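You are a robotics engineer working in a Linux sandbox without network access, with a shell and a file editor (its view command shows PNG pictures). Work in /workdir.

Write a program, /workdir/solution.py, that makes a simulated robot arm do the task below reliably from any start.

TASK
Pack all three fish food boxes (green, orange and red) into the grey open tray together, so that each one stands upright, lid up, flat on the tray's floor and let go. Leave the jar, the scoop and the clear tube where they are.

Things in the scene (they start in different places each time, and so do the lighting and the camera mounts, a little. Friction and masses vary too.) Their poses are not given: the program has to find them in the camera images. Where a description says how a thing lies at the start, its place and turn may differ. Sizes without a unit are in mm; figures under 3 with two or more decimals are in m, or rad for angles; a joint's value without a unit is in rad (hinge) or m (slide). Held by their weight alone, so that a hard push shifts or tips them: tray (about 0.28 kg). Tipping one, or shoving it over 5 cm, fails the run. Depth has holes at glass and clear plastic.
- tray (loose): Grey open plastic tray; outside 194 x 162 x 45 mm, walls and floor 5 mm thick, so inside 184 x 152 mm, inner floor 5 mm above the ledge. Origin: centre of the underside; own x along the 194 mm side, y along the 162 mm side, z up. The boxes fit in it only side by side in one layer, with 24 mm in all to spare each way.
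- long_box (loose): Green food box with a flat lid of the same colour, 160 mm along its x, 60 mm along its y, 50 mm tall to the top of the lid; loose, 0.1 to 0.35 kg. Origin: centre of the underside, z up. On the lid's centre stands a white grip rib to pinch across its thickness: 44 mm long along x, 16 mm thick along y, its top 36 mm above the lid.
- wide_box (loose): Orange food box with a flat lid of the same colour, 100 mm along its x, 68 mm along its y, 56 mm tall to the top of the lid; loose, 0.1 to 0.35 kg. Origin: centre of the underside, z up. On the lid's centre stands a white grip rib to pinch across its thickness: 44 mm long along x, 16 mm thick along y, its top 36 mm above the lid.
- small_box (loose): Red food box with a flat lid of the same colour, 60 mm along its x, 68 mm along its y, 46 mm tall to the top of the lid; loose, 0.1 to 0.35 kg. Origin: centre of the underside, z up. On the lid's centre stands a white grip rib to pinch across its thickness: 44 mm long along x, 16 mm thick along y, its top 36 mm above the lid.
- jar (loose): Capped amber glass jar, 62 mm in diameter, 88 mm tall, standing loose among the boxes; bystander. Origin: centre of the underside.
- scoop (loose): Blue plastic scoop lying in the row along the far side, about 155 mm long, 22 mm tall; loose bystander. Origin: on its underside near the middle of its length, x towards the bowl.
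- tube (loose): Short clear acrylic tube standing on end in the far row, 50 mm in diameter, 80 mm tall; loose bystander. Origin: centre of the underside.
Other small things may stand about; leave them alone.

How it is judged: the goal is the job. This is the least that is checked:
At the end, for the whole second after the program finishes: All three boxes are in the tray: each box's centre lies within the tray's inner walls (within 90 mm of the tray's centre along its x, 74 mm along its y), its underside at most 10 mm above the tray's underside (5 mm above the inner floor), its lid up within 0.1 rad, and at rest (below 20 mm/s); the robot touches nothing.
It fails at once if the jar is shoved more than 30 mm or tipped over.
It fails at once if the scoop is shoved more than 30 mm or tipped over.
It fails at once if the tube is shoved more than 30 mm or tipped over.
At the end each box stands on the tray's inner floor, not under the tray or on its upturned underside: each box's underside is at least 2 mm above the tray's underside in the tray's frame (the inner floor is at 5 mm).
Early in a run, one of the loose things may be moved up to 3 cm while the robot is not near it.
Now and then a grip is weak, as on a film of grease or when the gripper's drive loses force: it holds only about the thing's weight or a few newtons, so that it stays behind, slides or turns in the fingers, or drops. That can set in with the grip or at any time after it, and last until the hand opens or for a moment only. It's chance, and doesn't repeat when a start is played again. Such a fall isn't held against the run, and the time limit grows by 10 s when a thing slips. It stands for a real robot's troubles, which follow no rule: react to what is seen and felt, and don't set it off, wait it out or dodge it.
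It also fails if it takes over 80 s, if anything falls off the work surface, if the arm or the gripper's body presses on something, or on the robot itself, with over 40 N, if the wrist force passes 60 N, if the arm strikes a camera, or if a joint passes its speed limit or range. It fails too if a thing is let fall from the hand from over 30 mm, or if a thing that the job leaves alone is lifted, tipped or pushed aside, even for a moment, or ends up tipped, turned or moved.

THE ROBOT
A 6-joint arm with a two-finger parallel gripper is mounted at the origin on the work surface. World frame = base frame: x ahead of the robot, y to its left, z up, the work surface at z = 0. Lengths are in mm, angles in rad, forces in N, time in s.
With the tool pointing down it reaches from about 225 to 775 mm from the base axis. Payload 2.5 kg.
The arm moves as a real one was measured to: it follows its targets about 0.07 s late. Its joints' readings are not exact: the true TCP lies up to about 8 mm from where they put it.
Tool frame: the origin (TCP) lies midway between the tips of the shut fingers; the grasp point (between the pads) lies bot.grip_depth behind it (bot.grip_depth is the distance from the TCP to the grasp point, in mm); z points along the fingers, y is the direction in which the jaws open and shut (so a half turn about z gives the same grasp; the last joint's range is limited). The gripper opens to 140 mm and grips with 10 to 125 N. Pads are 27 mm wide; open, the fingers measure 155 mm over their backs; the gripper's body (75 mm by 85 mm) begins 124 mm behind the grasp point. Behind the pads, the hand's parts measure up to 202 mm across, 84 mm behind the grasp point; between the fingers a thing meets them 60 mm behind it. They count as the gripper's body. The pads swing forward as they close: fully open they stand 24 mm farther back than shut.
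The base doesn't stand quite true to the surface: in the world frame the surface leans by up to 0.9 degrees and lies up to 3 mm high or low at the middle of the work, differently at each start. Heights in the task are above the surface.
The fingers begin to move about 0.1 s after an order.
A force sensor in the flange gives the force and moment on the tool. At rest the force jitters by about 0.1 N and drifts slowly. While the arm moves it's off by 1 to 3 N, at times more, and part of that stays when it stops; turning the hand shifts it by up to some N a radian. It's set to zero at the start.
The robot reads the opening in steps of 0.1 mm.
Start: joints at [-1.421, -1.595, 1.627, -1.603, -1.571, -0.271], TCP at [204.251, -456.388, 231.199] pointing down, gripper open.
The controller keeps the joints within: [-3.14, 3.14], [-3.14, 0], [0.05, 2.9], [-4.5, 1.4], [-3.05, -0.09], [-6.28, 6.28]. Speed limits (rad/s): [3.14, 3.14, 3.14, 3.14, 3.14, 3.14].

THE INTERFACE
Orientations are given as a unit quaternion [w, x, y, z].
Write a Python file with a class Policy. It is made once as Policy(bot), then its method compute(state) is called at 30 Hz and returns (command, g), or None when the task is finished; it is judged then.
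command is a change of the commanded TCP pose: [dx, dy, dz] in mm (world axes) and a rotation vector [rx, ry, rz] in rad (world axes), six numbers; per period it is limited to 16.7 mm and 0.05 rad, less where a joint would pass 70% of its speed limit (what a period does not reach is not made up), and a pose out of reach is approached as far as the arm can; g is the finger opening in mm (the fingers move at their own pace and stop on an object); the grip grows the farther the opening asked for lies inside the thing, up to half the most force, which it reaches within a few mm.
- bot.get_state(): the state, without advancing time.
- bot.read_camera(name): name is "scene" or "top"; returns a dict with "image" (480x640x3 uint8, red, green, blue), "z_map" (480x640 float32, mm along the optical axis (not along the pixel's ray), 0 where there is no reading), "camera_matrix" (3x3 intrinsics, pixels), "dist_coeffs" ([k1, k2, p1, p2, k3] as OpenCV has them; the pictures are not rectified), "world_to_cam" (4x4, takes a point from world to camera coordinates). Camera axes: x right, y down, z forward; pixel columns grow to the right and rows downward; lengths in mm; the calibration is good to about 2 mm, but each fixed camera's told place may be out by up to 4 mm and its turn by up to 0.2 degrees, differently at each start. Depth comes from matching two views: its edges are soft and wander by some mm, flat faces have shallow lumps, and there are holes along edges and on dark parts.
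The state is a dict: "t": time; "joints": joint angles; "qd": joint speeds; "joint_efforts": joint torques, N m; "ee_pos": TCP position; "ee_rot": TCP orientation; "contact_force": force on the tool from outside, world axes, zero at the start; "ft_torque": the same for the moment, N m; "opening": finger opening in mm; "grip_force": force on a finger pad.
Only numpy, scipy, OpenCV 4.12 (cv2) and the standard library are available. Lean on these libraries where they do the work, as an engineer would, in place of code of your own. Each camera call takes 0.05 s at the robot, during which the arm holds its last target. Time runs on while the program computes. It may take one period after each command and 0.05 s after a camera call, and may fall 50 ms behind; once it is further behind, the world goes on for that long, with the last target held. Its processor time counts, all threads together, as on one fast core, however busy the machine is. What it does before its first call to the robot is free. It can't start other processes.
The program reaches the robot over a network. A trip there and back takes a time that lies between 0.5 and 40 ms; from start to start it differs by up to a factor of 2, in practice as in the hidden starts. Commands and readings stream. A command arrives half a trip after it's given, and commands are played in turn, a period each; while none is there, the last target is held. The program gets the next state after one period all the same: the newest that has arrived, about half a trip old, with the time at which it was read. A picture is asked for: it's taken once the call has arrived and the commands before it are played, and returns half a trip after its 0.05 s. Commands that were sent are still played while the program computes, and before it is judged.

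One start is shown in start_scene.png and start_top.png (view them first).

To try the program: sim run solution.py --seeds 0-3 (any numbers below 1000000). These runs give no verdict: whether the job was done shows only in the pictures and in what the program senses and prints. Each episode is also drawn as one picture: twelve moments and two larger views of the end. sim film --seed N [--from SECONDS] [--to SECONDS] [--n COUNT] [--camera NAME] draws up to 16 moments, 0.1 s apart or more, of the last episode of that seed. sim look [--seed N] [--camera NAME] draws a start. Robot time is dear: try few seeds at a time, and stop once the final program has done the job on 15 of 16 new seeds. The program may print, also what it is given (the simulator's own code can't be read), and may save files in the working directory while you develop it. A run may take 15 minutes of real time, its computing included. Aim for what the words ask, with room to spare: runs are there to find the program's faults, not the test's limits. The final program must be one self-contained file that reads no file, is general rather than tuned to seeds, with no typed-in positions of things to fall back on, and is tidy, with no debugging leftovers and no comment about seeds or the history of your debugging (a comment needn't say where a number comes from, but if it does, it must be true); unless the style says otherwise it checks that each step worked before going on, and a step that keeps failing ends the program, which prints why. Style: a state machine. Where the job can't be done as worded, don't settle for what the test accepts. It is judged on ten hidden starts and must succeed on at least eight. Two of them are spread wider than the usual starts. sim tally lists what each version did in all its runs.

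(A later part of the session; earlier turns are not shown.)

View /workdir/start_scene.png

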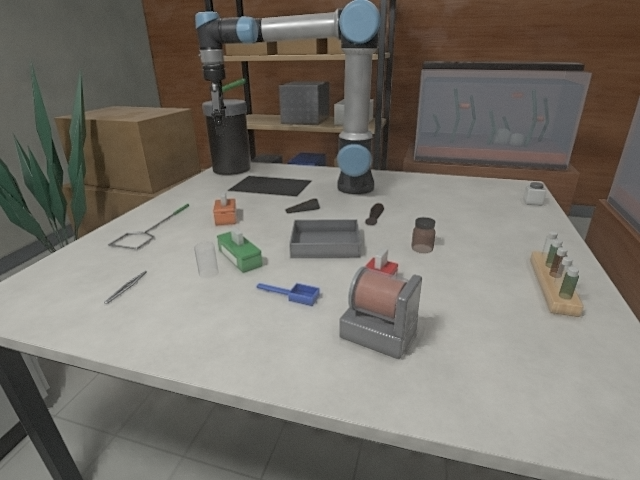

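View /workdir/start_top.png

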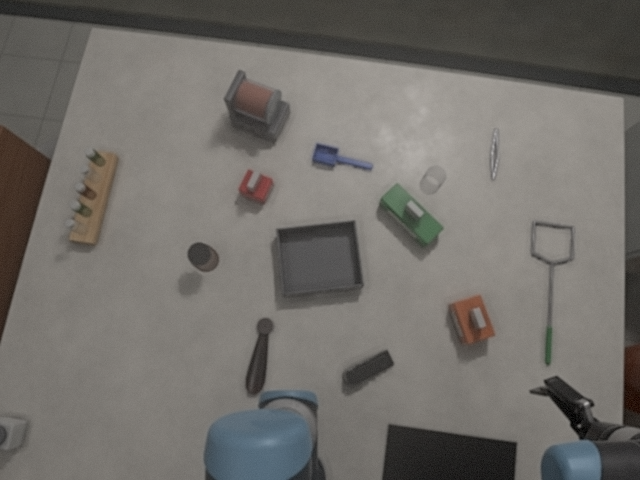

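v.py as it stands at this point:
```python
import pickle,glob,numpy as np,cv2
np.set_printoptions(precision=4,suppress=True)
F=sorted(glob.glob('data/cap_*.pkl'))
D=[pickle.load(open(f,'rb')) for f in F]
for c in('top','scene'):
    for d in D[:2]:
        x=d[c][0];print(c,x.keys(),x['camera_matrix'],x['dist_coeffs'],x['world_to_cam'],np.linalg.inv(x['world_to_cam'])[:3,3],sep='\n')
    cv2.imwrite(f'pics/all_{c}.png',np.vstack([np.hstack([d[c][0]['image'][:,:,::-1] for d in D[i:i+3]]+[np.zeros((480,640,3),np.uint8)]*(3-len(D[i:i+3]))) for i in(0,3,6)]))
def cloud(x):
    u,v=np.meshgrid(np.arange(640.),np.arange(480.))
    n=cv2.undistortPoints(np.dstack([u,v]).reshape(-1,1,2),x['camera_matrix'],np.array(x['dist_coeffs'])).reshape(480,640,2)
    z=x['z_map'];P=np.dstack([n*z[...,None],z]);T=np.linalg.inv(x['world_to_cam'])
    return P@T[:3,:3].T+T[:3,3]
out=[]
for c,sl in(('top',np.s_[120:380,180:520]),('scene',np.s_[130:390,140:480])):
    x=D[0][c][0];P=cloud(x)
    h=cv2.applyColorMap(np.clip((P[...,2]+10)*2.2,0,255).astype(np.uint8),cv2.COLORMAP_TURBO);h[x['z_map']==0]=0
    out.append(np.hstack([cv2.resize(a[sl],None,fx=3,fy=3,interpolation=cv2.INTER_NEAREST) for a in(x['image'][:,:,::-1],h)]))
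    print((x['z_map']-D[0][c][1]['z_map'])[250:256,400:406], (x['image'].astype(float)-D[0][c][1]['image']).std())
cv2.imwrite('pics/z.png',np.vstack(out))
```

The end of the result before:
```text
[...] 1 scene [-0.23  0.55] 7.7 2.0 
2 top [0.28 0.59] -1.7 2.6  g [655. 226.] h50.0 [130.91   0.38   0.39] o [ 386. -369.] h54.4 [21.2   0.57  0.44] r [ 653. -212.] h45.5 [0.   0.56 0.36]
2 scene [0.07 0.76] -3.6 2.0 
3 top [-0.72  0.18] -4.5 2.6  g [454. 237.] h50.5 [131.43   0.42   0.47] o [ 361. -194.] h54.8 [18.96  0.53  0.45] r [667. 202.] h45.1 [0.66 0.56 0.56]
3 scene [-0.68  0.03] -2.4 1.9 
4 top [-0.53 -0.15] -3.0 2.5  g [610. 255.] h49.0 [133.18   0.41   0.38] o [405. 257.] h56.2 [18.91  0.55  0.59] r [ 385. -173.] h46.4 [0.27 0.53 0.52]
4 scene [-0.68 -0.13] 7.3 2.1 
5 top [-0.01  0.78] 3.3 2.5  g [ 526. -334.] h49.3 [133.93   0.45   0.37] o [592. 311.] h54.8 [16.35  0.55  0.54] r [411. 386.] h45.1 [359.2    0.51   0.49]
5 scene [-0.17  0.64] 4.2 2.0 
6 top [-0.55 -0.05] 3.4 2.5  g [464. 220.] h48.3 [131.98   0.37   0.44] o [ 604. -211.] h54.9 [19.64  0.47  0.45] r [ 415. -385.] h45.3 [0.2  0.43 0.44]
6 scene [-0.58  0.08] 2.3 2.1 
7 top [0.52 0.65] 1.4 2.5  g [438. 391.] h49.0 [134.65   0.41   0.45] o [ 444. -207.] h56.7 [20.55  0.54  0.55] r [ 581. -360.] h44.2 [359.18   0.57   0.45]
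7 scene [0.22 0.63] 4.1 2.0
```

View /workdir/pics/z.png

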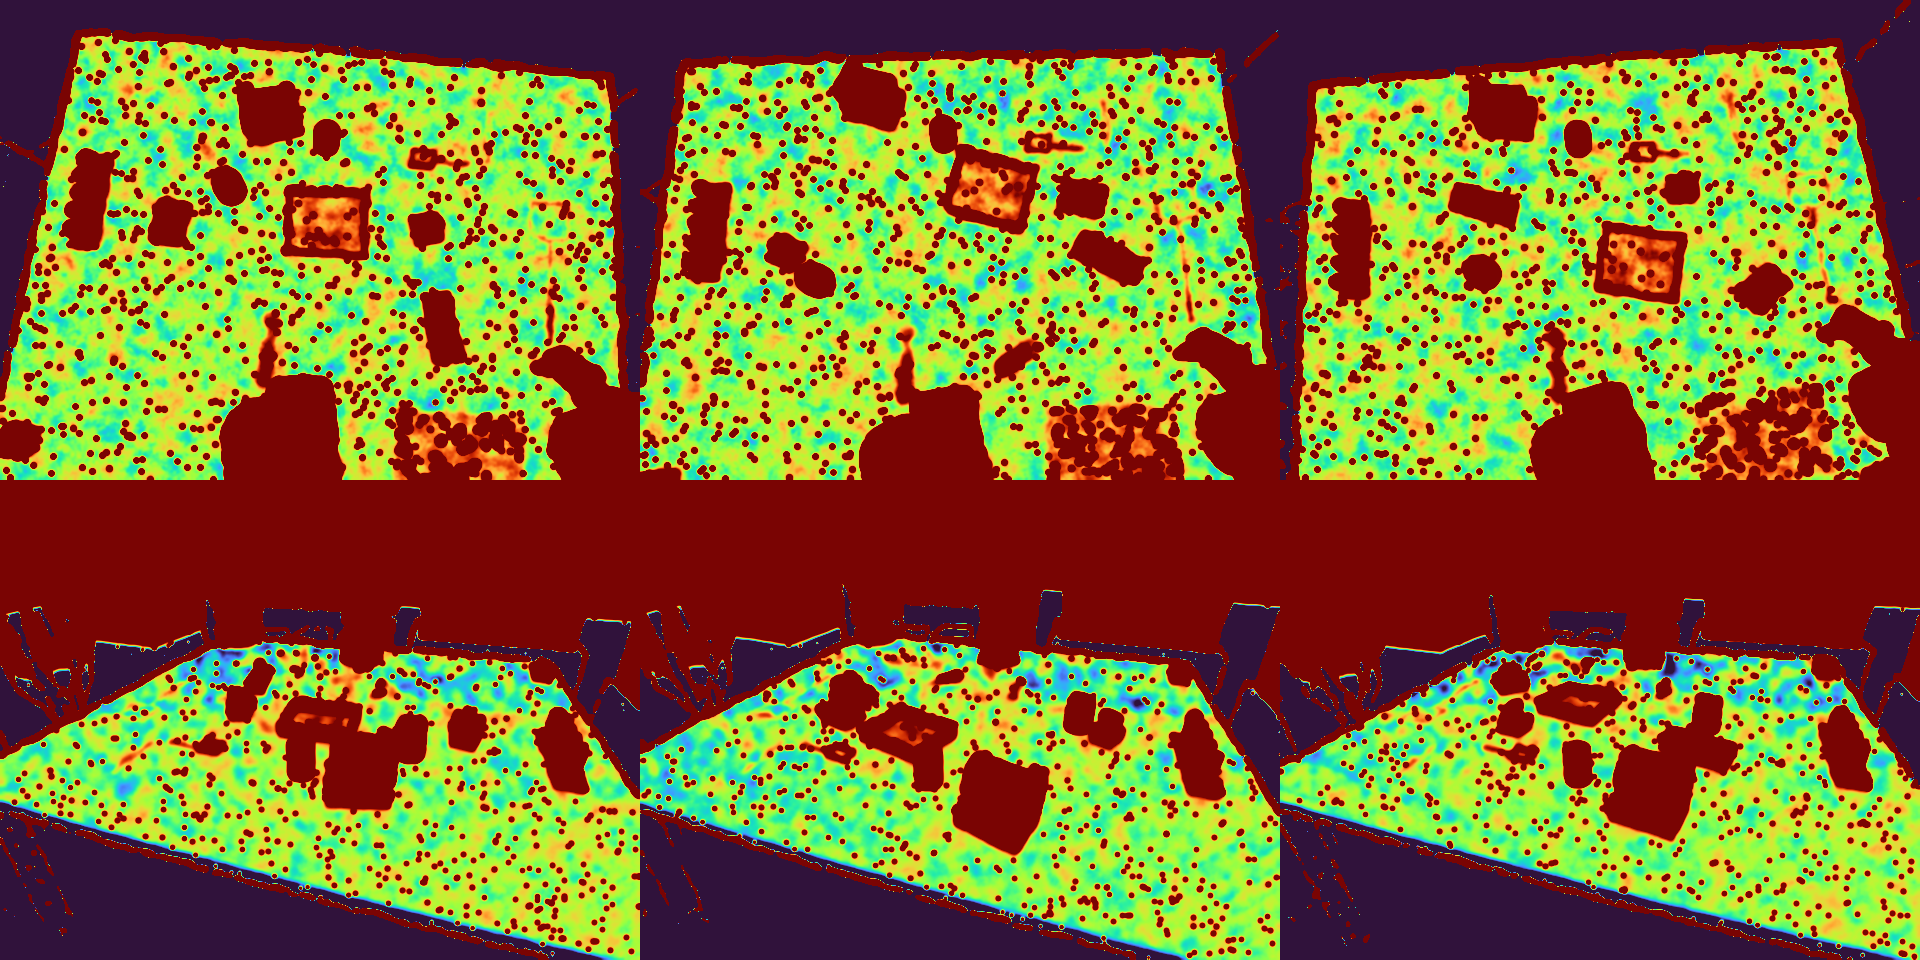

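```bash
cd /workdir; cat > p_vision.py <<'E'
"""Pack the three fish food boxes into the grey tray.

Both cameras are levelled to the work surface and registered to each other. The
known shapes are then fitted to colour edges and depth. A state machine picks
each box by its rib, measures it again as it hangs over the tray, and lowers it
into its place by feel. Lengths are in mm. Poses are 4x4 matrices in the table
frame, which is close to the world frame but has the work surface at z = 0.
"""
from dataclasses import dataclass
from itertools import product

import cv2
import numpy as np
from scipy.optimize import least_squares
from scipy.spatial.transform import Rotation

cv2.setNumThreads(1)


@dataclass(frozen=True)
class Shape:
    """A cuboid with its origin at the centre of the underside."""
    name: str
    size: tuple
    hue: float = None        # degrees; None for the grey tray
    hue_width: float = None

    @property
    def half(self):
        return np.array(self.size) / 2

    @property
    def middle(self):
        return np.array([0, 0, self.size[2] / 2])

    @property
    def corners(self):
        return self.middle + self.half * np.array(list(product((-1, 1), repeat=3)))


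TRAY = Shape("tray", (194, 162, 45))
LONG = Shape("green box", (160, 60, 50), 133, 30)
WIDE = Shape("orange box", (100, 68, 56), 20, 10)
SMALL = Shape("red box", (60, 68, 46), 359, 11)
BOXES = (LONG, WIDE, SMALL)
RIB = np.array([44.0, 16.0, 36.0])
TRAY_WALL = 5.0
TRAY_INSIDE = TRAY.half[:2] - TRAY_WALL
REACH = (225.0, 775.0)

# How far a fit may stray from its guess: x, y, z and the turns about them.
ON_TABLE = np.array([20, 20, 0.01, 1e-4, 1e-4, 0.3])
FREE = np.array([20, 20, 10, 0.2, 0.2, 0.3])
IN_HAND = np.array([15, 15, 8, 0.05, 0.05, 0.02])
CAMERA_ERROR = np.array([8, 8, 1, 0.001, 0.001, 0.005])


# ------------------------------------------------------------------ geometry

def make_pose(position=(0, 0, 0), rotvec=(0, 0, 0)):
    pose = np.eye(4)
    pose[:3, :3] = Rotation.from_rotvec(rotvec).as_matrix()
    pose[:3, 3] = position
    return pose


def flat_pose(x, y, z, yaw):
    return make_pose((x, y, z), (0, 0, yaw))


def transform(pose, points):
    return points @ pose[:3, :3].T + pose[:3, 3]


def shifted(pose, offset):
    return make_pose(offset) @ pose


def yaw_of(pose):
    return np.arctan2(pose[1, 0], pose[0, 0])


def tilt_of(pose):
    return np.arccos(np.clip(pose[2, 2], -1, 1))


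def turn_between(start, end):
    return Rotation.from_matrix(end[:3, :3] @ start[:3, :3].T).as_rotvec()


def unit(vectors):
    return vectors / np.linalg.norm(vectors, axis=-1, keepdims=True)


def cast(origin, rays, centre, half):
    """Where the rays enter an axis-aligned cuboid, in ray lengths; inf on a miss."""
    with np.errstate(divide="ignore", invalid="ignore"):
        a, b = (centre - half - origin) / rays, (centre + half - origin) / rays
    near, far = np.minimum(a, b).max(-1), np.maximum(a, b).min(-1)
    return np.where(near < far, near, np.inf)


def cast_rib(box, origin, rays, grow=0.0):
    return cast(origin, rays, np.array([0, 0, box.size[2] + RIB[2] / 2]), RIB / 2 + grow)


def fit_plane(points, tolerance):
    """The plane that holds most of the points: a point on it and its upward normal."""
    a, b, c = points[np.random.default_rng(0).integers(len(points), size=(3, 60))]
    normals = unit(np.cross(b - a, c - a) + 1e-9)
    near = np.abs(points @ normals.T - (a * normals).sum(1)) < tolerance
    keep = near[:, near.sum(0).argmax()]
    for _ in range(3):
        centre = points[keep].mean(0)
        normal = np.linalg.svd(points[keep] - centre, full_matrices=False)[2][2]
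        keep = np.abs((points - centre) @ normal) < tolerance
    return centre, normal * np.sign(normal[2])


def plane_turn(normal):
    """The least rotation that takes the z axis to the normal."""
    return Rotation.align_vectors([normal], [[0, 0, 1]])[0].as_rotvec()


def align(matches, pivot, spread):
    """The rigid motion that best brings points onto planes, with a prior on its size.

    Each row of matches is a point, the plane's normal, its offset and a weight.
    """
    points, normals, offsets, weights = matches[:, :3], matches[:, 3:6], matches[:, 6], matches[:, 7]
    jacobian = np.c_[normals, np.cross(points - pivot, normals)] * weights[:, None] * spread
    errors = ((points * normals).sum(1) - offsets) * weights
    jacobian, errors = np.r_[jacobian, np.eye(6)], np.r_[errors, np.zeros(6)]
    step = spread * least_squares(lambda x: jacobian @ x + errors, np.zeros(6), lambda x: jacobian.copy(),
                                  loss="cauchy", x_scale="jac", max_nfev=25).x
    return make_pose(pivot + step[:3], step[3:]) @ make_pose(-pivot)


# ---------------------------------------------------------------- perception

class Camera:
    """A fixed camera whose pose is corrected so that it sees the table at z = 0."""

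    def __init__(self, frame):
        self.matrix = np.asarray(frame["camera_matrix"], float)
        self.distortion = np.asarray(frame["dist_coeffs"], float)
        self.told_pose = np.linalg.inv(frame["world_to_cam"])
        rows, cols = frame["z_map"].shape
        x, y = cv2.initInverseRectificationMap(self.matrix, self.distortion, None, np.eye(3),
                                               (cols, rows), cv2.CV_32FC1)
        self.rays = np.dstack([x, y, np.ones_like(x)])
        depth = frame["z_map"][::3, ::3]
        points = transform(self.told_pose, self.rays[::3, ::3] * depth[..., None])
        table = (depth > 0) & in_reach(points) & (np.abs(points[..., 2]) < 30)
        centre, normal = fit_plane(points[table], 6.0)
        surface = make_pose(centre, plane_turn(normal)) @ make_pose(-centre * [1, 1, 0])
        self.pose = np.linalg.inv(surface) @ self.told_pose
        white = np.median(frame["image"][::3, ::3][table], axis=0)
        self.gains = np.diag(1 / white).astype(np.float32)

    @property
    def position(self):
        return self.pose[:3, 3]

    def project(self, points):
        local = transform(np.linalg.inv(self.pose), points)
        pixels = cv2.projectPoints(local, np.zeros(3), np.zeros(3), self.matrix, self.distortion)[0]
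        return pixels[:, 0], local[:, 2]

    def rays_through(self, pixels):
        return sample(self.rays, pixels) @ self.pose[:3, :3].T


def in_reach(points):
    radius = np.hypot(points[..., 0], points[..., 1])
    return (radius > REACH[0] - 50) & (radius < REACH[1] + 100) & (points[..., 0] > 0)


def sample(image, pixels, interpolation=cv2.INTER_LINEAR):
    """The image's values at an (n, 2) or (n, m, 2) array of pixel positions."""
    grid = pixels.reshape(len(pixels), -1, 2).astype(np.float32)
    values = cv2.remap(image, grid, None, interpolation, borderMode=cv2.BORDER_REPLICATE)
    return values.reshape(pixels.shape[:-1] + image.shape[2:])


class View:
    """One picture, with its colours taken relative to the table's."""

    def __init__(self, camera, frame):
        self.camera = camera
        self.depth = frame["z_map"]
        image = cv2.transform(frame["image"].astype(np.float32), camera.gains)
        self.hue, self.saturation, self.value = cv2.split(cv2.cvtColor(image, cv2.COLOR_RGB2HSV))
        self._likeness = {}

    def points(self):
        return cv2.transform(self.camera.rays * self.depth[..., None], self.camera.pose[:3])

    def likeness(self, shape):
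        """An image that is about 1 on the shape and falls at its outline."""
        if shape not in self._likeness:
            if shape is TRAY:
                image = 2 * (1 - np.minimum(self.value, 1.1))
            else:
                off = np.abs(self.hue - np.float32(shape.hue))
                off = np.minimum(off, 360 - off) / np.float32(shape.hue_width)
                image = 2 * self.saturation * np.sqrt(self.value) * np.clip(2.5 - 2 * off, 0, 1)
            self._likeness[shape] = image
        return self._likeness[shape]

    def coloured(self, box):
        return self.likeness(box) > 0.4

    def outline(self, shape, pose):
        """Points along the shape's outline that nothing hides, their directions,
        their pixels and the outward normals in the image."""
        eye = transform(np.linalg.inv(pose), self.camera.position)
        half, axes = shape.half, np.eye(3)
        points, directions = [], []
        for (k, i, j), si, sj in product(((0, 1, 2), (1, 2, 0), (2, 0, 1)), (-1, 1), (-1, 1)):
            faces_eye = [s * (eye - shape.middle)[n] > half[n] for n, s in ((i, si), (j, sj))]
            if faces_eye[0] != faces_eye[1]:
                along = np.linspace(6 - half[k], half[k] - 6, int(half[k] / 2))
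                points.append(shape.middle + half * (si * axes[i] + sj * axes[j]) + np.outer(along, axes[k]))
                directions.append(np.tile(axes[k], (len(along), 1)))
        points, directions = np.vstack(points), np.vstack(directions) @ pose[:3, :3].T
        clear = np.full(len(points), True) if shape is TRAY else np.isinf(cast_rib(shape, eye, points - eye, 4))
        points = transform(pose, points)
        pixels, depths = self.camera.project(points)
        tangents = self.camera.project(points + directions)[0] - pixels
        normals = unit(tangents[:, ::-1] * [1, -1])
        centre = self.camera.project(transform(pose, shape.middle[None]))[0]
        normals *= np.sign(((pixels - centre) * normals).sum(1))[:, None]
        across = pixels[:, None] + normals[:, None] * np.array([-2, 0, 2])[:, None]
        seen = sample(self.depth, across, cv2.INTER_NEAREST)
        clear &= ~((seen > 0) & (seen < depths[:, None] - 70)).any(1)
        clear &= np.linalg.norm(tangents, axis=1) > 0.12
        return points[clear], directions[clear], pixels[clear], normals[clear]

    def edge_matches(self, shape, pose, search):
        """Outline points paired with planes through the camera and the nearby colour edge."""
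        points, directions, pixels, normals = self.outline(shape, pose)
        if len(points) == 0:
            return np.empty((0, 8))
        steps = np.arange(-search - 1.5, search + 1.6, 0.25)
        profile = sample(self.likeness(shape), pixels[:, None] + normals[:, None] * steps[:, None], cv2.INTER_CUBIC)
        fall = profile[:, :-8] - profile[:, 8:]
        best = fall.argmax(1)
        found = (fall.max(1) > 0.15) & (best > 0) & (best < fall.shape[1] - 1)
        rays = self.camera.rays_through(pixels + normals * steps[4:-4][best, None])
        planes = unit(np.cross(rays, directions))
        return np.c_[points, planes, planes @ self.camera.position, np.full(len(points), 0.8)][found]

    def face_matches(self, box, pose):
        """Points on the box's faces paired with the surface that the depth map has there."""
        inverse = np.linalg.inv(pose)
        eye = transform(inverse, self.camera.position)
        matches = [np.empty((0, 8))]
        for k in range(3):
            sight = unit(eye - box.middle)[k]
            if abs(sight) < 0.3:
                continue
            spans = [np.linspace(12 - h, h - 12, int(h / 5)) for h in box.half]
            spans[k] = [np.sign(sight) * box.half[k]]
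            local = box.middle + np.array(list(product(*spans)))
            points = transform(pose, local)
            pixels, depths = self.camera.project(points)
            seen = sample(self.depth, pixels, cv2.INTER_NEAREST)
            good = (np.abs(seen - depths) < 25) & (sample(self.likeness(box), pixels) > 0.4)
            good &= np.isinf(cast_rib(box, eye, local - eye, 7))
            surface = self.camera.position + self.camera.rays_through(pixels) * seen[:, None]
            normal = pose[:3, k]
            matches.append(np.c_[points, np.tile(normal, (len(points), 1)), surface @ normal,
                                 np.full(len(points), 0.25)][good])
        return np.vstack(matches)

    def matches(self, shape, pose, search):
        edges = self.edge_matches(shape, pose, search)
        return edges if shape is TRAY else np.r_[edges, self.face_matches(shape, pose)]

    def contrast(self, shape, pose, shifts):
        """For each shift of the pose, the summed contrast across the visible outline."""
        points, _, pixels, normals = self.outline(shape, pose)
        if len(points) == 0:
            return np.zeros(len(shifts))
        slopes = np.stack([self.camera.project(points + axis)[0] - pixels for axis in np.eye(3)])
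        moved = pixels + np.tensordot(shifts, slopes, 1)
        image = self.likeness(shape)
        return np.clip(sample(image, moved - 1.5 * normals) - sample(image, moved + 1.5 * normals), -0.5, 0.5).sum(1)

    def mismatch(self, box, pose, window):
        """How badly a rendering of the box and its rib disagrees with a window of the picture."""
        eye_pose = np.linalg.inv(pose) @ self.camera.pose
        eye, rays = eye_pose[:3, 3], self.camera.rays[window] @ eye_pose[:3, :3].T
        body, rib = cast(eye, rays, box.middle, box.half), cast_rib(box, eye, rays)
        expected, seen, coloured = np.minimum(body, rib), self.depth[window], self.likeness(box)[window] > 0.4
        hit = np.isfinite(expected)
        depth_error = np.minimum(np.abs(seen - expected)[hit & (seen > 0)] / 25, 1) ** 2
        return (depth_error.sum() + (coloured != (body < rib)).sum()) / max(hit.sum(), 1)


def refine(shape, pose, views, spread):
    """The pose fitted to the views, and how many outline points bear it out."""
    for search in (4, 3, 2, 2):
        matches = np.vstack([view.matches(shape, pose, search) for view in views])
        pose = align(matches, transform(pose, shape.middle), spread) @ pose
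    return pose, sum(len(view.edge_matches(shape, pose, 1)) for view in views)


def track(shape, pose, views, spread, radius, turns=(0,)):
    """Find a shape that is known to be within a radius of the pose."""
    span = np.arange(-radius, radius + 1, 3.0)
    shifts = np.array(list(product(span, span, [0.0])))
    guesses = [pose @ flat_pose(0, 0, 0, turn) for turn in turns]
    scores = np.array([sum(view.contrast(shape, guess, shifts) for view in views) for guess in guesses])
    scores -= 0.05 * np.linalg.norm(shifts, axis=1)
    turn, shift = np.unravel_index(scores.argmax(), scores.shape)
    return refine(shape, shifted(guesses[turn], shifts[shift]), views, spread)


def find_tray(view):
    """Search the view from above for a grey rim of the tray's size; None if there is none."""
    cell, extent = 4.0, REACH[1] + 100
    points = view.points()
    rim = in_reach(points) & (np.abs(points[..., 2] - TRAY.size[2] + 8) < 15) & (view.saturation < 0.25)
    counts = np.histogram2d(points[rim][:, 1], points[rim][:, 0],
                            [np.arange(-extent, extent, cell), np.arange(0, extent, cell)])[0]
    plan = cv2.GaussianBlur((counts > 0).astype(np.float32), (0, 0), 1.0)
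    reach = int(np.hypot(*TRAY.half[:2]) / cell) + 3
    best = (0.45, None)
    for yaw in np.arange(0, np.pi, np.pi / 36):
        corners = cv2.boxPoints(((reach, reach), 2 * (TRAY_INSIDE + TRAY_WALL / 2) / cell, np.degrees(yaw)))
        ring = np.zeros((2 * reach + 1,) * 2, np.float32)
        cv2.polylines(ring, [np.round(corners * 16).astype(np.int32)], True, 1, 2, shift=4)
        _, score, _, corner = cv2.minMaxLoc(cv2.matchTemplate(plan, ring / ring.sum(), cv2.TM_CCORR))
        if score > best[0]:
            x, y = (np.array(corner) + reach + 0.5) * cell - [0, extent]
            best = (score, flat_pose(x, y, 0, yaw))
    return None if best[1] is None else track(TRAY, best[1], [view], ON_TABLE, 6)[0]


def face_up_poses(box, points):
    """Every pose of the box that lays one of its faces on the main plane of the points."""
    centre, normal = fit_plane(points, 4.0)
    plane = make_pose(centre, plane_turn(normal))
    local = transform(np.linalg.inv(plane), points)
    (x, y), _, angle = cv2.minAreaRect(local[np.abs(local[:, 2]) < 6, :2].astype(np.float32))
    face = plane @ flat_pose(x, y, 0, np.radians(angle))
    quarter = np.pi / 2
    for roll, turns in (((0, 0, 0), 2), ((quarter, 0, 0), 4), ((0, quarter, 0), 4), ((np.pi, 0, 0), 2)):
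        rolled = make_pose(rotvec=roll)
        sink = np.abs(rolled[2, :3]) @ box.half
        for n in range(turns):
            yield face @ flat_pose(0, 0, -sink, n * quarter) @ rolled @ make_pose(-box.middle)


def find_box(box, views):
    """Search for a box in any attitude, starting from its colour in the first view; None if unseen."""
    top = views[0]
    points = top.points()
    mask = top.coloured(box) & in_reach(points) & (points[..., 2] > 20) & (points[..., 2] < 220)
    count, labels, stats, _ = cv2.connectedComponentsWithStats(
        cv2.dilate(mask.astype(np.uint8), np.ones((3, 3), np.uint8)))
    best = (0.8, None)
    for label in range(1, count):
        blob = mask & (labels == label) if stats[label, cv2.CC_STAT_AREA] > 200 else None
        if blob is None or blob.sum() < 100:
            continue
        left, upper, width, height = stats[label, :4]
        window = np.s_[max(upper - 20, 0):upper + height + 20, max(left - 20, 0):left + width + 20]
        guesses = sorted(face_up_poses(box, points[blob]), key=lambda pose: top.mismatch(box, pose, window))
        for guess in guesses[:3]:
            pose = refine(box, guess, views, FREE)[0]
            error = top.mismatch(box, pose, window)
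            if error < best[0]:
                best = (error, pose)
            if error < 0.3:
                break
    return best[1]


def register(view, poses):
    """Correct a camera's pose so that it sees the things where another camera found them."""
    pivot = np.mean([pose[:3, 3] for pose in poses.values()], axis=0)
    span = np.arange(-21, 22, 3.0)
    shifts = np.array(list(product(span, span, [0.0])))
    scores = sum(view.contrast(shape, pose, shifts) for shape, pose in poses.items())
    view.camera.pose = shifted(view.camera.pose, -shifts[scores.argmax()])
    for search in (3, 2, 2):
        matches = np.vstack([view.matches(shape, pose, search) for shape, pose in poses.items()])
        view.camera.pose = np.linalg.inv(align(matches, pivot, CAMERA_ERROR)) @ view.camera.pose
E
cat > t1.py <<'E'
import pickle,glob,time
from p_vision import *
np.set_printoptions(precision=1,suppress=True,linewidth=200)
def desc(p): return np.r_[p[:3,3],(np.degrees(yaw_of(p))+90)%180-90,np.degrees(tilt_of(p))]
def crop(v,fr,s,p,k=5,r=55):
    c=v.camera.project(transform(p,s.middle[None]))[0][0].round().astype(int)
    im=cv2.getRectSubPix(fr['image'][:,:,::-1].copy(),(2*r+1,2*r+1),(float(c[0]),float(c[1])))
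    im=cv2.resize(im,None,fx=k,fy=k,interpolation=cv2.INTER_CUBIC)
    for q in v.outline(s,p)[2]: cv2.circle(im,tuple(((q-c+r+.5)*k-.5).round().astype(int).tolist()),1,(0,255,255),-1)
    return im
if __name__=='__main__':
  rows=[]
  for i,f in enumerate(sorted(glob.glob('data/cap_*.pkl'))):
    d=pickle.load(open(f,'rb'));t=time.process_time()
    fr=[d[c][0] for c in('top','scene')];C=[Camera(x) for x in fr];V=[View(c,x) for c,x in zip(C,fr)];t1=time.process_time()
    P={TRAY:find_tray(V[0])};t2=time.process_time()
    for b in BOXES:P[b]=find_box(b,V[:1])
    t3=time.process_time()
    P0=dict(P)
    for b in BOXES:P[b]=refine(b,flat_pose(*P[b][:2,3],0,yaw_of(P[b])),V[:1],ON_TABLE)[0]
    register(V[1],P);t4=time.process_time()
    print(i,np.diff([t,t1,t2,t3,t4])*1000,[transform(c.told_pose@np.linalg.inv(c.pose),np.array([500,0,0.])) for c in C])
    for s,p in P.items():
        a,n=refine(s,p,V[1:],ON_TABLE);b,m=refine(s,p,V,FREE if s!=TRAY else ON_TABLE);c,_=refine(s,p,V[1:],IN_HAND)
        print('  ',s.name,desc(p),'free',desc(P0[s])-desc(p),'scene',desc(a)-desc(p),n,'both',desc(b)-desc(p),m,'sc6',desc(c)-desc(p))
    if i in(1,4):
        for v,x in zip(V,fr):rows.append(np.hstack([crop(v,x,s,p,4) for s,p in P.items()]))
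  cv2.imwrite('pics/z.png',np.vstack(rows))
E
OMP_NUM_THREADS=1 python3 t1.py
```

View /workdir/pics/z.png

```text
0 [121.9  43.4 159.4  57.6] [array([500. ,  -0. ,   3.1]), array([498.5,   3.3,  -8.7])]
   tray [570.5  -1.4  -0.  -87.1   0. ] free [0. 0. 0. 0. 0.] scene [ 0.6  1.5  0.  -1.1  0. ] 171 both [ 0.   0.9 -0.  -0.5  0. ] 301 sc6 [-38.  -14.5 -20.8  -2.2   2.1]
   green box [ 343.9 -286.9   -0.    14.3    0. ] free [ 1.3 -3.9  0.1  0.2  5.7] scene [-5.5 -3.6  0.   0.7  0. ] 42 both [ 1.4 -4.5  1.5  0.6  7. ] 120 sc6 [-3.2 -2.   0.2  0.8  3.9]
   orange box [536.8 383.3  -0.   -9.7   0. ] free [ 2.9  0.6  1.7 -0.   5.7] scene [ 0.8 -0.3  0.   0.1  0. ] 79 both [ 2.1 -1.   2.2  0.4  3.3] 191 sc6 [ 7.9 -0.8  5.5 -0.2  3. ]
   red box [ 576.9 -243.8   -0.   -76.6    0. ] free [ -2.7   4.9  47.6   1.  166. ] scene [-2.9 -3.8  0.   3.7  0. ] 58 both [ 8.   2.3  1.6  3.7 11.2] 79 sc6 [-1.1 -5.1  1.5  3.4  5.8]
1 [123.   42.5 199.6  58.6] [array([500. ,   0. ,   2.7]), array([488.9,  -2.9,   2.1])]
   tray [671.5 -92.8  -0.   73.4   0. ] free [0. 0. 0. 0. 0.] scene [ 0.4  0.4 -0.  -0.3  0. ] 197 both [ 0.2  0.2 -0.  -0.2  0. ] 306 sc6 [-5.2 -1.7 -3.8 -0.7  0.6]
   green box [ 496.4 -360.1   -0.    60.7    0. ] free [ 4.5 -1.4  0.1  0.6  7. ] scene [-1.8 -1.5  0.  -2.5  0. ] 59 both [ 1.4 -5.2  0.5  0.5  6.1] 119 sc6 [ 1.4 -1.1  2.  -2.8  3. ]
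   orange box [ 643.  -312.    -0.    73.3    0. ] free [ 1.8 -2.9 -1.1 -0.6  5.1] scene [-1.9 -1.7  0.  -2.9 -0. ] 74 both [0.5 0.5 2.1 0.1 2. ] 160 sc6 [ 0.2  0.6  1.9 -3.   2.7]
   red box [527.2 403.5  -0.   62.7   0. ] free [-0.8  2.4  1.2 -1.   9.5] scene [-6.2  2.   0.   2.6 -0. ] 52 both [-0.5 -1.4  4.1 -0.7  3.7] 109 sc6 [1.7 0.4 6.4 3.5 2.6]
2 [115.8  43.5 176.4  60.2] [array([500. ,  -0. ,  -1.7]), array([491.9,   2.9,  -8.3])]
   tray [ 481.6 -103.5    0.    76.     0. ] free [0. 0. 0. 0. 0.] scene [ 0.2 -0.1 -0.   0.7  0. ] 198 both [ 0.1  0.1 -0.   0.2  0. ] 344 sc6 [-7.8 -3.  -3.9  0.4  0.4]
   green box [662.8 268.7  -0.   69.4   0. ] free [ 4.8 -2.2  1.5  0.5  7.6] scene [ 1.8 -1.6  0.   1.2  0. ] 75 both [ 8.5 -2.6  3.   0.5 11.1] 182 sc6 [ 6.7 -1.6  2.9 -0.2  6.9]
   orange box [ 394.7 -388.3   -0.   -57.3    0. ] free [-2.  -4.4  0.   3.1  7.6] scene [-0.5 -2.1  0.   0.5 -0. ] 63 both [-1.9 -2.5  1.5  1.4  3.5] 166 sc6 [3.  0.7 1.4 1.5 3. ]
   red box [ 664.3 -233.2   -0.    -5.1    0. ] free [-0.   0.8  6.5 -0.9 13.3] scene [-3.8  6.8  0.  -2.8  0. ] 51 both [ 2.   8.4 -0.4 -1.   9.3] 93 sc6 [ 2.2  8.9 -0.4 -5.9  9.6]
3 [121.9  43.6 158.9  55.9] [array([500. ,   0. ,  -4.4]), array([500. ,  -6.3,  -7.3])]
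   tray [567.4  55.8  -0.  -74.5   0. ] free [0. 0. 0. 0. 0.] scene [ 0.1  0.1 -0.   0.2  0. ] 167 both [ 0.   0.1 -0.   0.1  0. ] 293 sc6 [-7.2 -1.2 -3.8  0.   0.2]
   green box [471.2 248.2   0.   21.2   0. ] free [ 0.5 -1.9  0.6  0.1  4.6] scene [ 2.8 -3.   0.  -2.2 -0. ] 51 both [ 0.5  0.3  2.5 -0.4  7.8] 150 sc6 [ 6.  -5.   4.6  0.1  3.2]
   orange box [ 368.3 -201.4   -0.    74.     0. ] free [ 4.3 -1.4 -1.7  1.1  5.3] scene [-1.3 -1.8  0.  -3.7  0. ] 81 both [4.1 0.4 0.9 0.7 5.5] 143 sc6 [ 3.7 -3.   0.9 -1.5  5.2]
   red box [688.6 210.4  -0.  -79.5   0. ] free [ 2.6  0.6  0.3 -5.3  3.9] scene [-11.9   2.6   0.   13.3   0. ] 6 both [ 9.1  3.3 11.2 -5.1 23.2] 60 sc6 [-4.6 -2.5 21.3 -0.2  1.4]
4 [124.2  46.  175.5  57.7] [array([500.,  -0.,  -3.]), array([495.7,  -0.5,  -0.3])]
   tray [562.6  58.5  -0.   75.2   0. ] free [0. 0. 0. 0. 0.] scene [ 0.5 -0.3 -0.   1.   0. ] 195 both [ 0.1 -0.3 -0.   0.6  0. ] 339 sc6 [-4.4 -2.1 -2.9  1.3  0.8]
   green box [620.4 266.8  -0.  -48.5   0. ] free [ 3.4  3.9 -0.5  0.5  7.5] scene [ 1.1  3.1  0.   4.1 -0. ] 42 both [2.4 3.7 0.1 0.7 6.4] 113 sc6 [2.9 4.2 2.3 7.7 3.9]
   orange box [408.3 263.7  -0.  -57.6   0. ] free [ 0.3  4.6  2.4 -0.2  6.9] scene [-0.3 -0.9  0.  -3.6  0. ] 72 both [ 8.1  0.5  3.5 -3.8 10.1] 145 sc6 [ 3.   0.9  0.8 -2.2  6. ]
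   red box [ 391.3 -179.6   -0.   -55.8    0. ] free [0.3 7.1 0.5 1.6 5.6] scene [-15.9  -6.3   0.   -0.8  -0. ] 32 both [ 2.6  2.5  5.2 -1.6  5. ] 65 sc6 [-44.3 -21.3 -15.4   2.6   2. ]
5 [107.5  40.8 126.8  63.1] [array([500. ,   0. ,   3.3]), array([506.7,   2.3,   1.4])]
   tray [472.3 133.3  -0.   83.    0. ] free [0. 0. 0. 0. 0.] scene [-0.8  2.  -0.  -0.2  0. ] 175 both [ 0.1  1.  -0.  -0.1  0. ] 267 sc6 [-12.    0.5  -4.9  -0.9   0.2]
   green box [ 547.7 -339.1   -0.   -12.     0. ] free [-1.6 -5.5 -0.3 -0.1  7.6] scene [ 2.  -6.1 -0.   4.8  0. ] 77 both [ 1.3 -3.1 -1.4 -0.2  2.7] 128 sc6 [ 1.4 -5.  -0.5  4.3  5.8]
   orange box [607.3 324.5  -0.   43.8   0. ] free [ 3.7 -0.4 -1.4 -0.8  4.3] scene [-1.8 -3.9  0.  -4.5  0. ] 85 both [ 1.6 -0.6  0.9 -0.7  3.9] 151 sc6 [ 1.3 -2.2  0.  -6.1  4.7]
   red box [422.2 397.5  -0.   80.    0. ] free [ 2.8  1.9 -0.4  6.1  7.4] scene [-2.9 -2.2  0.   3.8  0. ] 71 both [ 4.2 -0.6  0.8  5.3  6. ] 93 sc6 [ 2.2 -1.7  3.4  3.   3. ]
6 [109.6  43.3 232.7  54.4] [array([500. ,  -0. ,   3.4]), array([492.8,  -4. ,  -6. ])]
   tray [511.4 -29.7  -0.   85.8   0. ] free [0. 0. 0. 0. 0.] scene [ 0.7 -0.1  0.   0.1  0. ] 198 both [ 0.3 -0.1 -0.   0.2  0. ] 348 sc6 [ 4.2  1.1  2.  -0.4  1. ]
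   green box [516.2 215.2  -0.   -0.8   0. ] free [ 1.9  2.5 -1.8 -0.4  2.8] scene [-20.7  53.1  -0.  -36.   -0. ] 0 both [ 1.3  8.2 -0.3  0.5  8.7] 96 sc6 [-41.3  -2.2   0.2   2.8   0.8]
   orange box [ 624.9 -233.6   -0.   -66.4    0. ] free [ 0.2  0.8  1.6 -4.6 14.8] scene [-6.3  4.9  0.   1.5  0. ] 82 both [-3.1  8.6  0.3 -2.1  6.8] 163 sc6 [1.5 7.3 3.1 2.8 5.4]
   red box [ 430.3 -398.    -0.   -74.7    0. ] free [-3.3 -3.5 -3.  -1.9 10. ] scene [2.4 2.9 0.  4.6 0. ] 55 both [ 1.1 -1.2  0.3  0.8  8.3] 113 sc6 [3.9 3.4 2.8 4.2 1.5]
7 [115.   40.3 183.7  56.5] [array([500. ,  -0. ,   1.5]), array([501.2,   4.9,   1.2])]
   tray [628.5 -58.8  -0.   80.7   0. ] free [0. 0. 0. 0. 0.] scene [ 0.3  0.4 -0.   0.4  0. ] 197 both [ 0.1  0.3 -0.   0.1  0. ] 346 sc6 [-5.9 -1.7 -4.  -0.2  0.7]
   green box [452.5 397.8  -0.  -17.    0. ] free [1.2 5.7 0.1 0.5 8.3] scene [-0.5  1.2  0.   1.   0. ] 41 both [-1.9 -4.8  0.3  0.8  8.8] 116 sc6 [-1.9 -5.1  6.   2.6 11.5]
   orange box [ 456.4 -212.8   -0.   -76.1    0. ] free [ 1.3 -2.2  1.7 -0.5  7.3] scene [-2.8 -3.5 -0.   3.6  0. ] 76 both [-2.6 -1.7 -0.5 -0.7  1.7] 123 sc6 [-3.6 -4.9 -1.3  3.9  2.1]
   red box [ 591.6 -371.1   -0.   -57.7    0. ] free [ -2.2   4.   43.   -7.  167.7] scene [-2.2 -3.2 -0.  -3.6  0. ] 63 both [ 4.8 -0.3  0.3 -4.5  6.3] 128 sc6 [-0.2 -5.4 -0.9 -3.1  5.8]
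```

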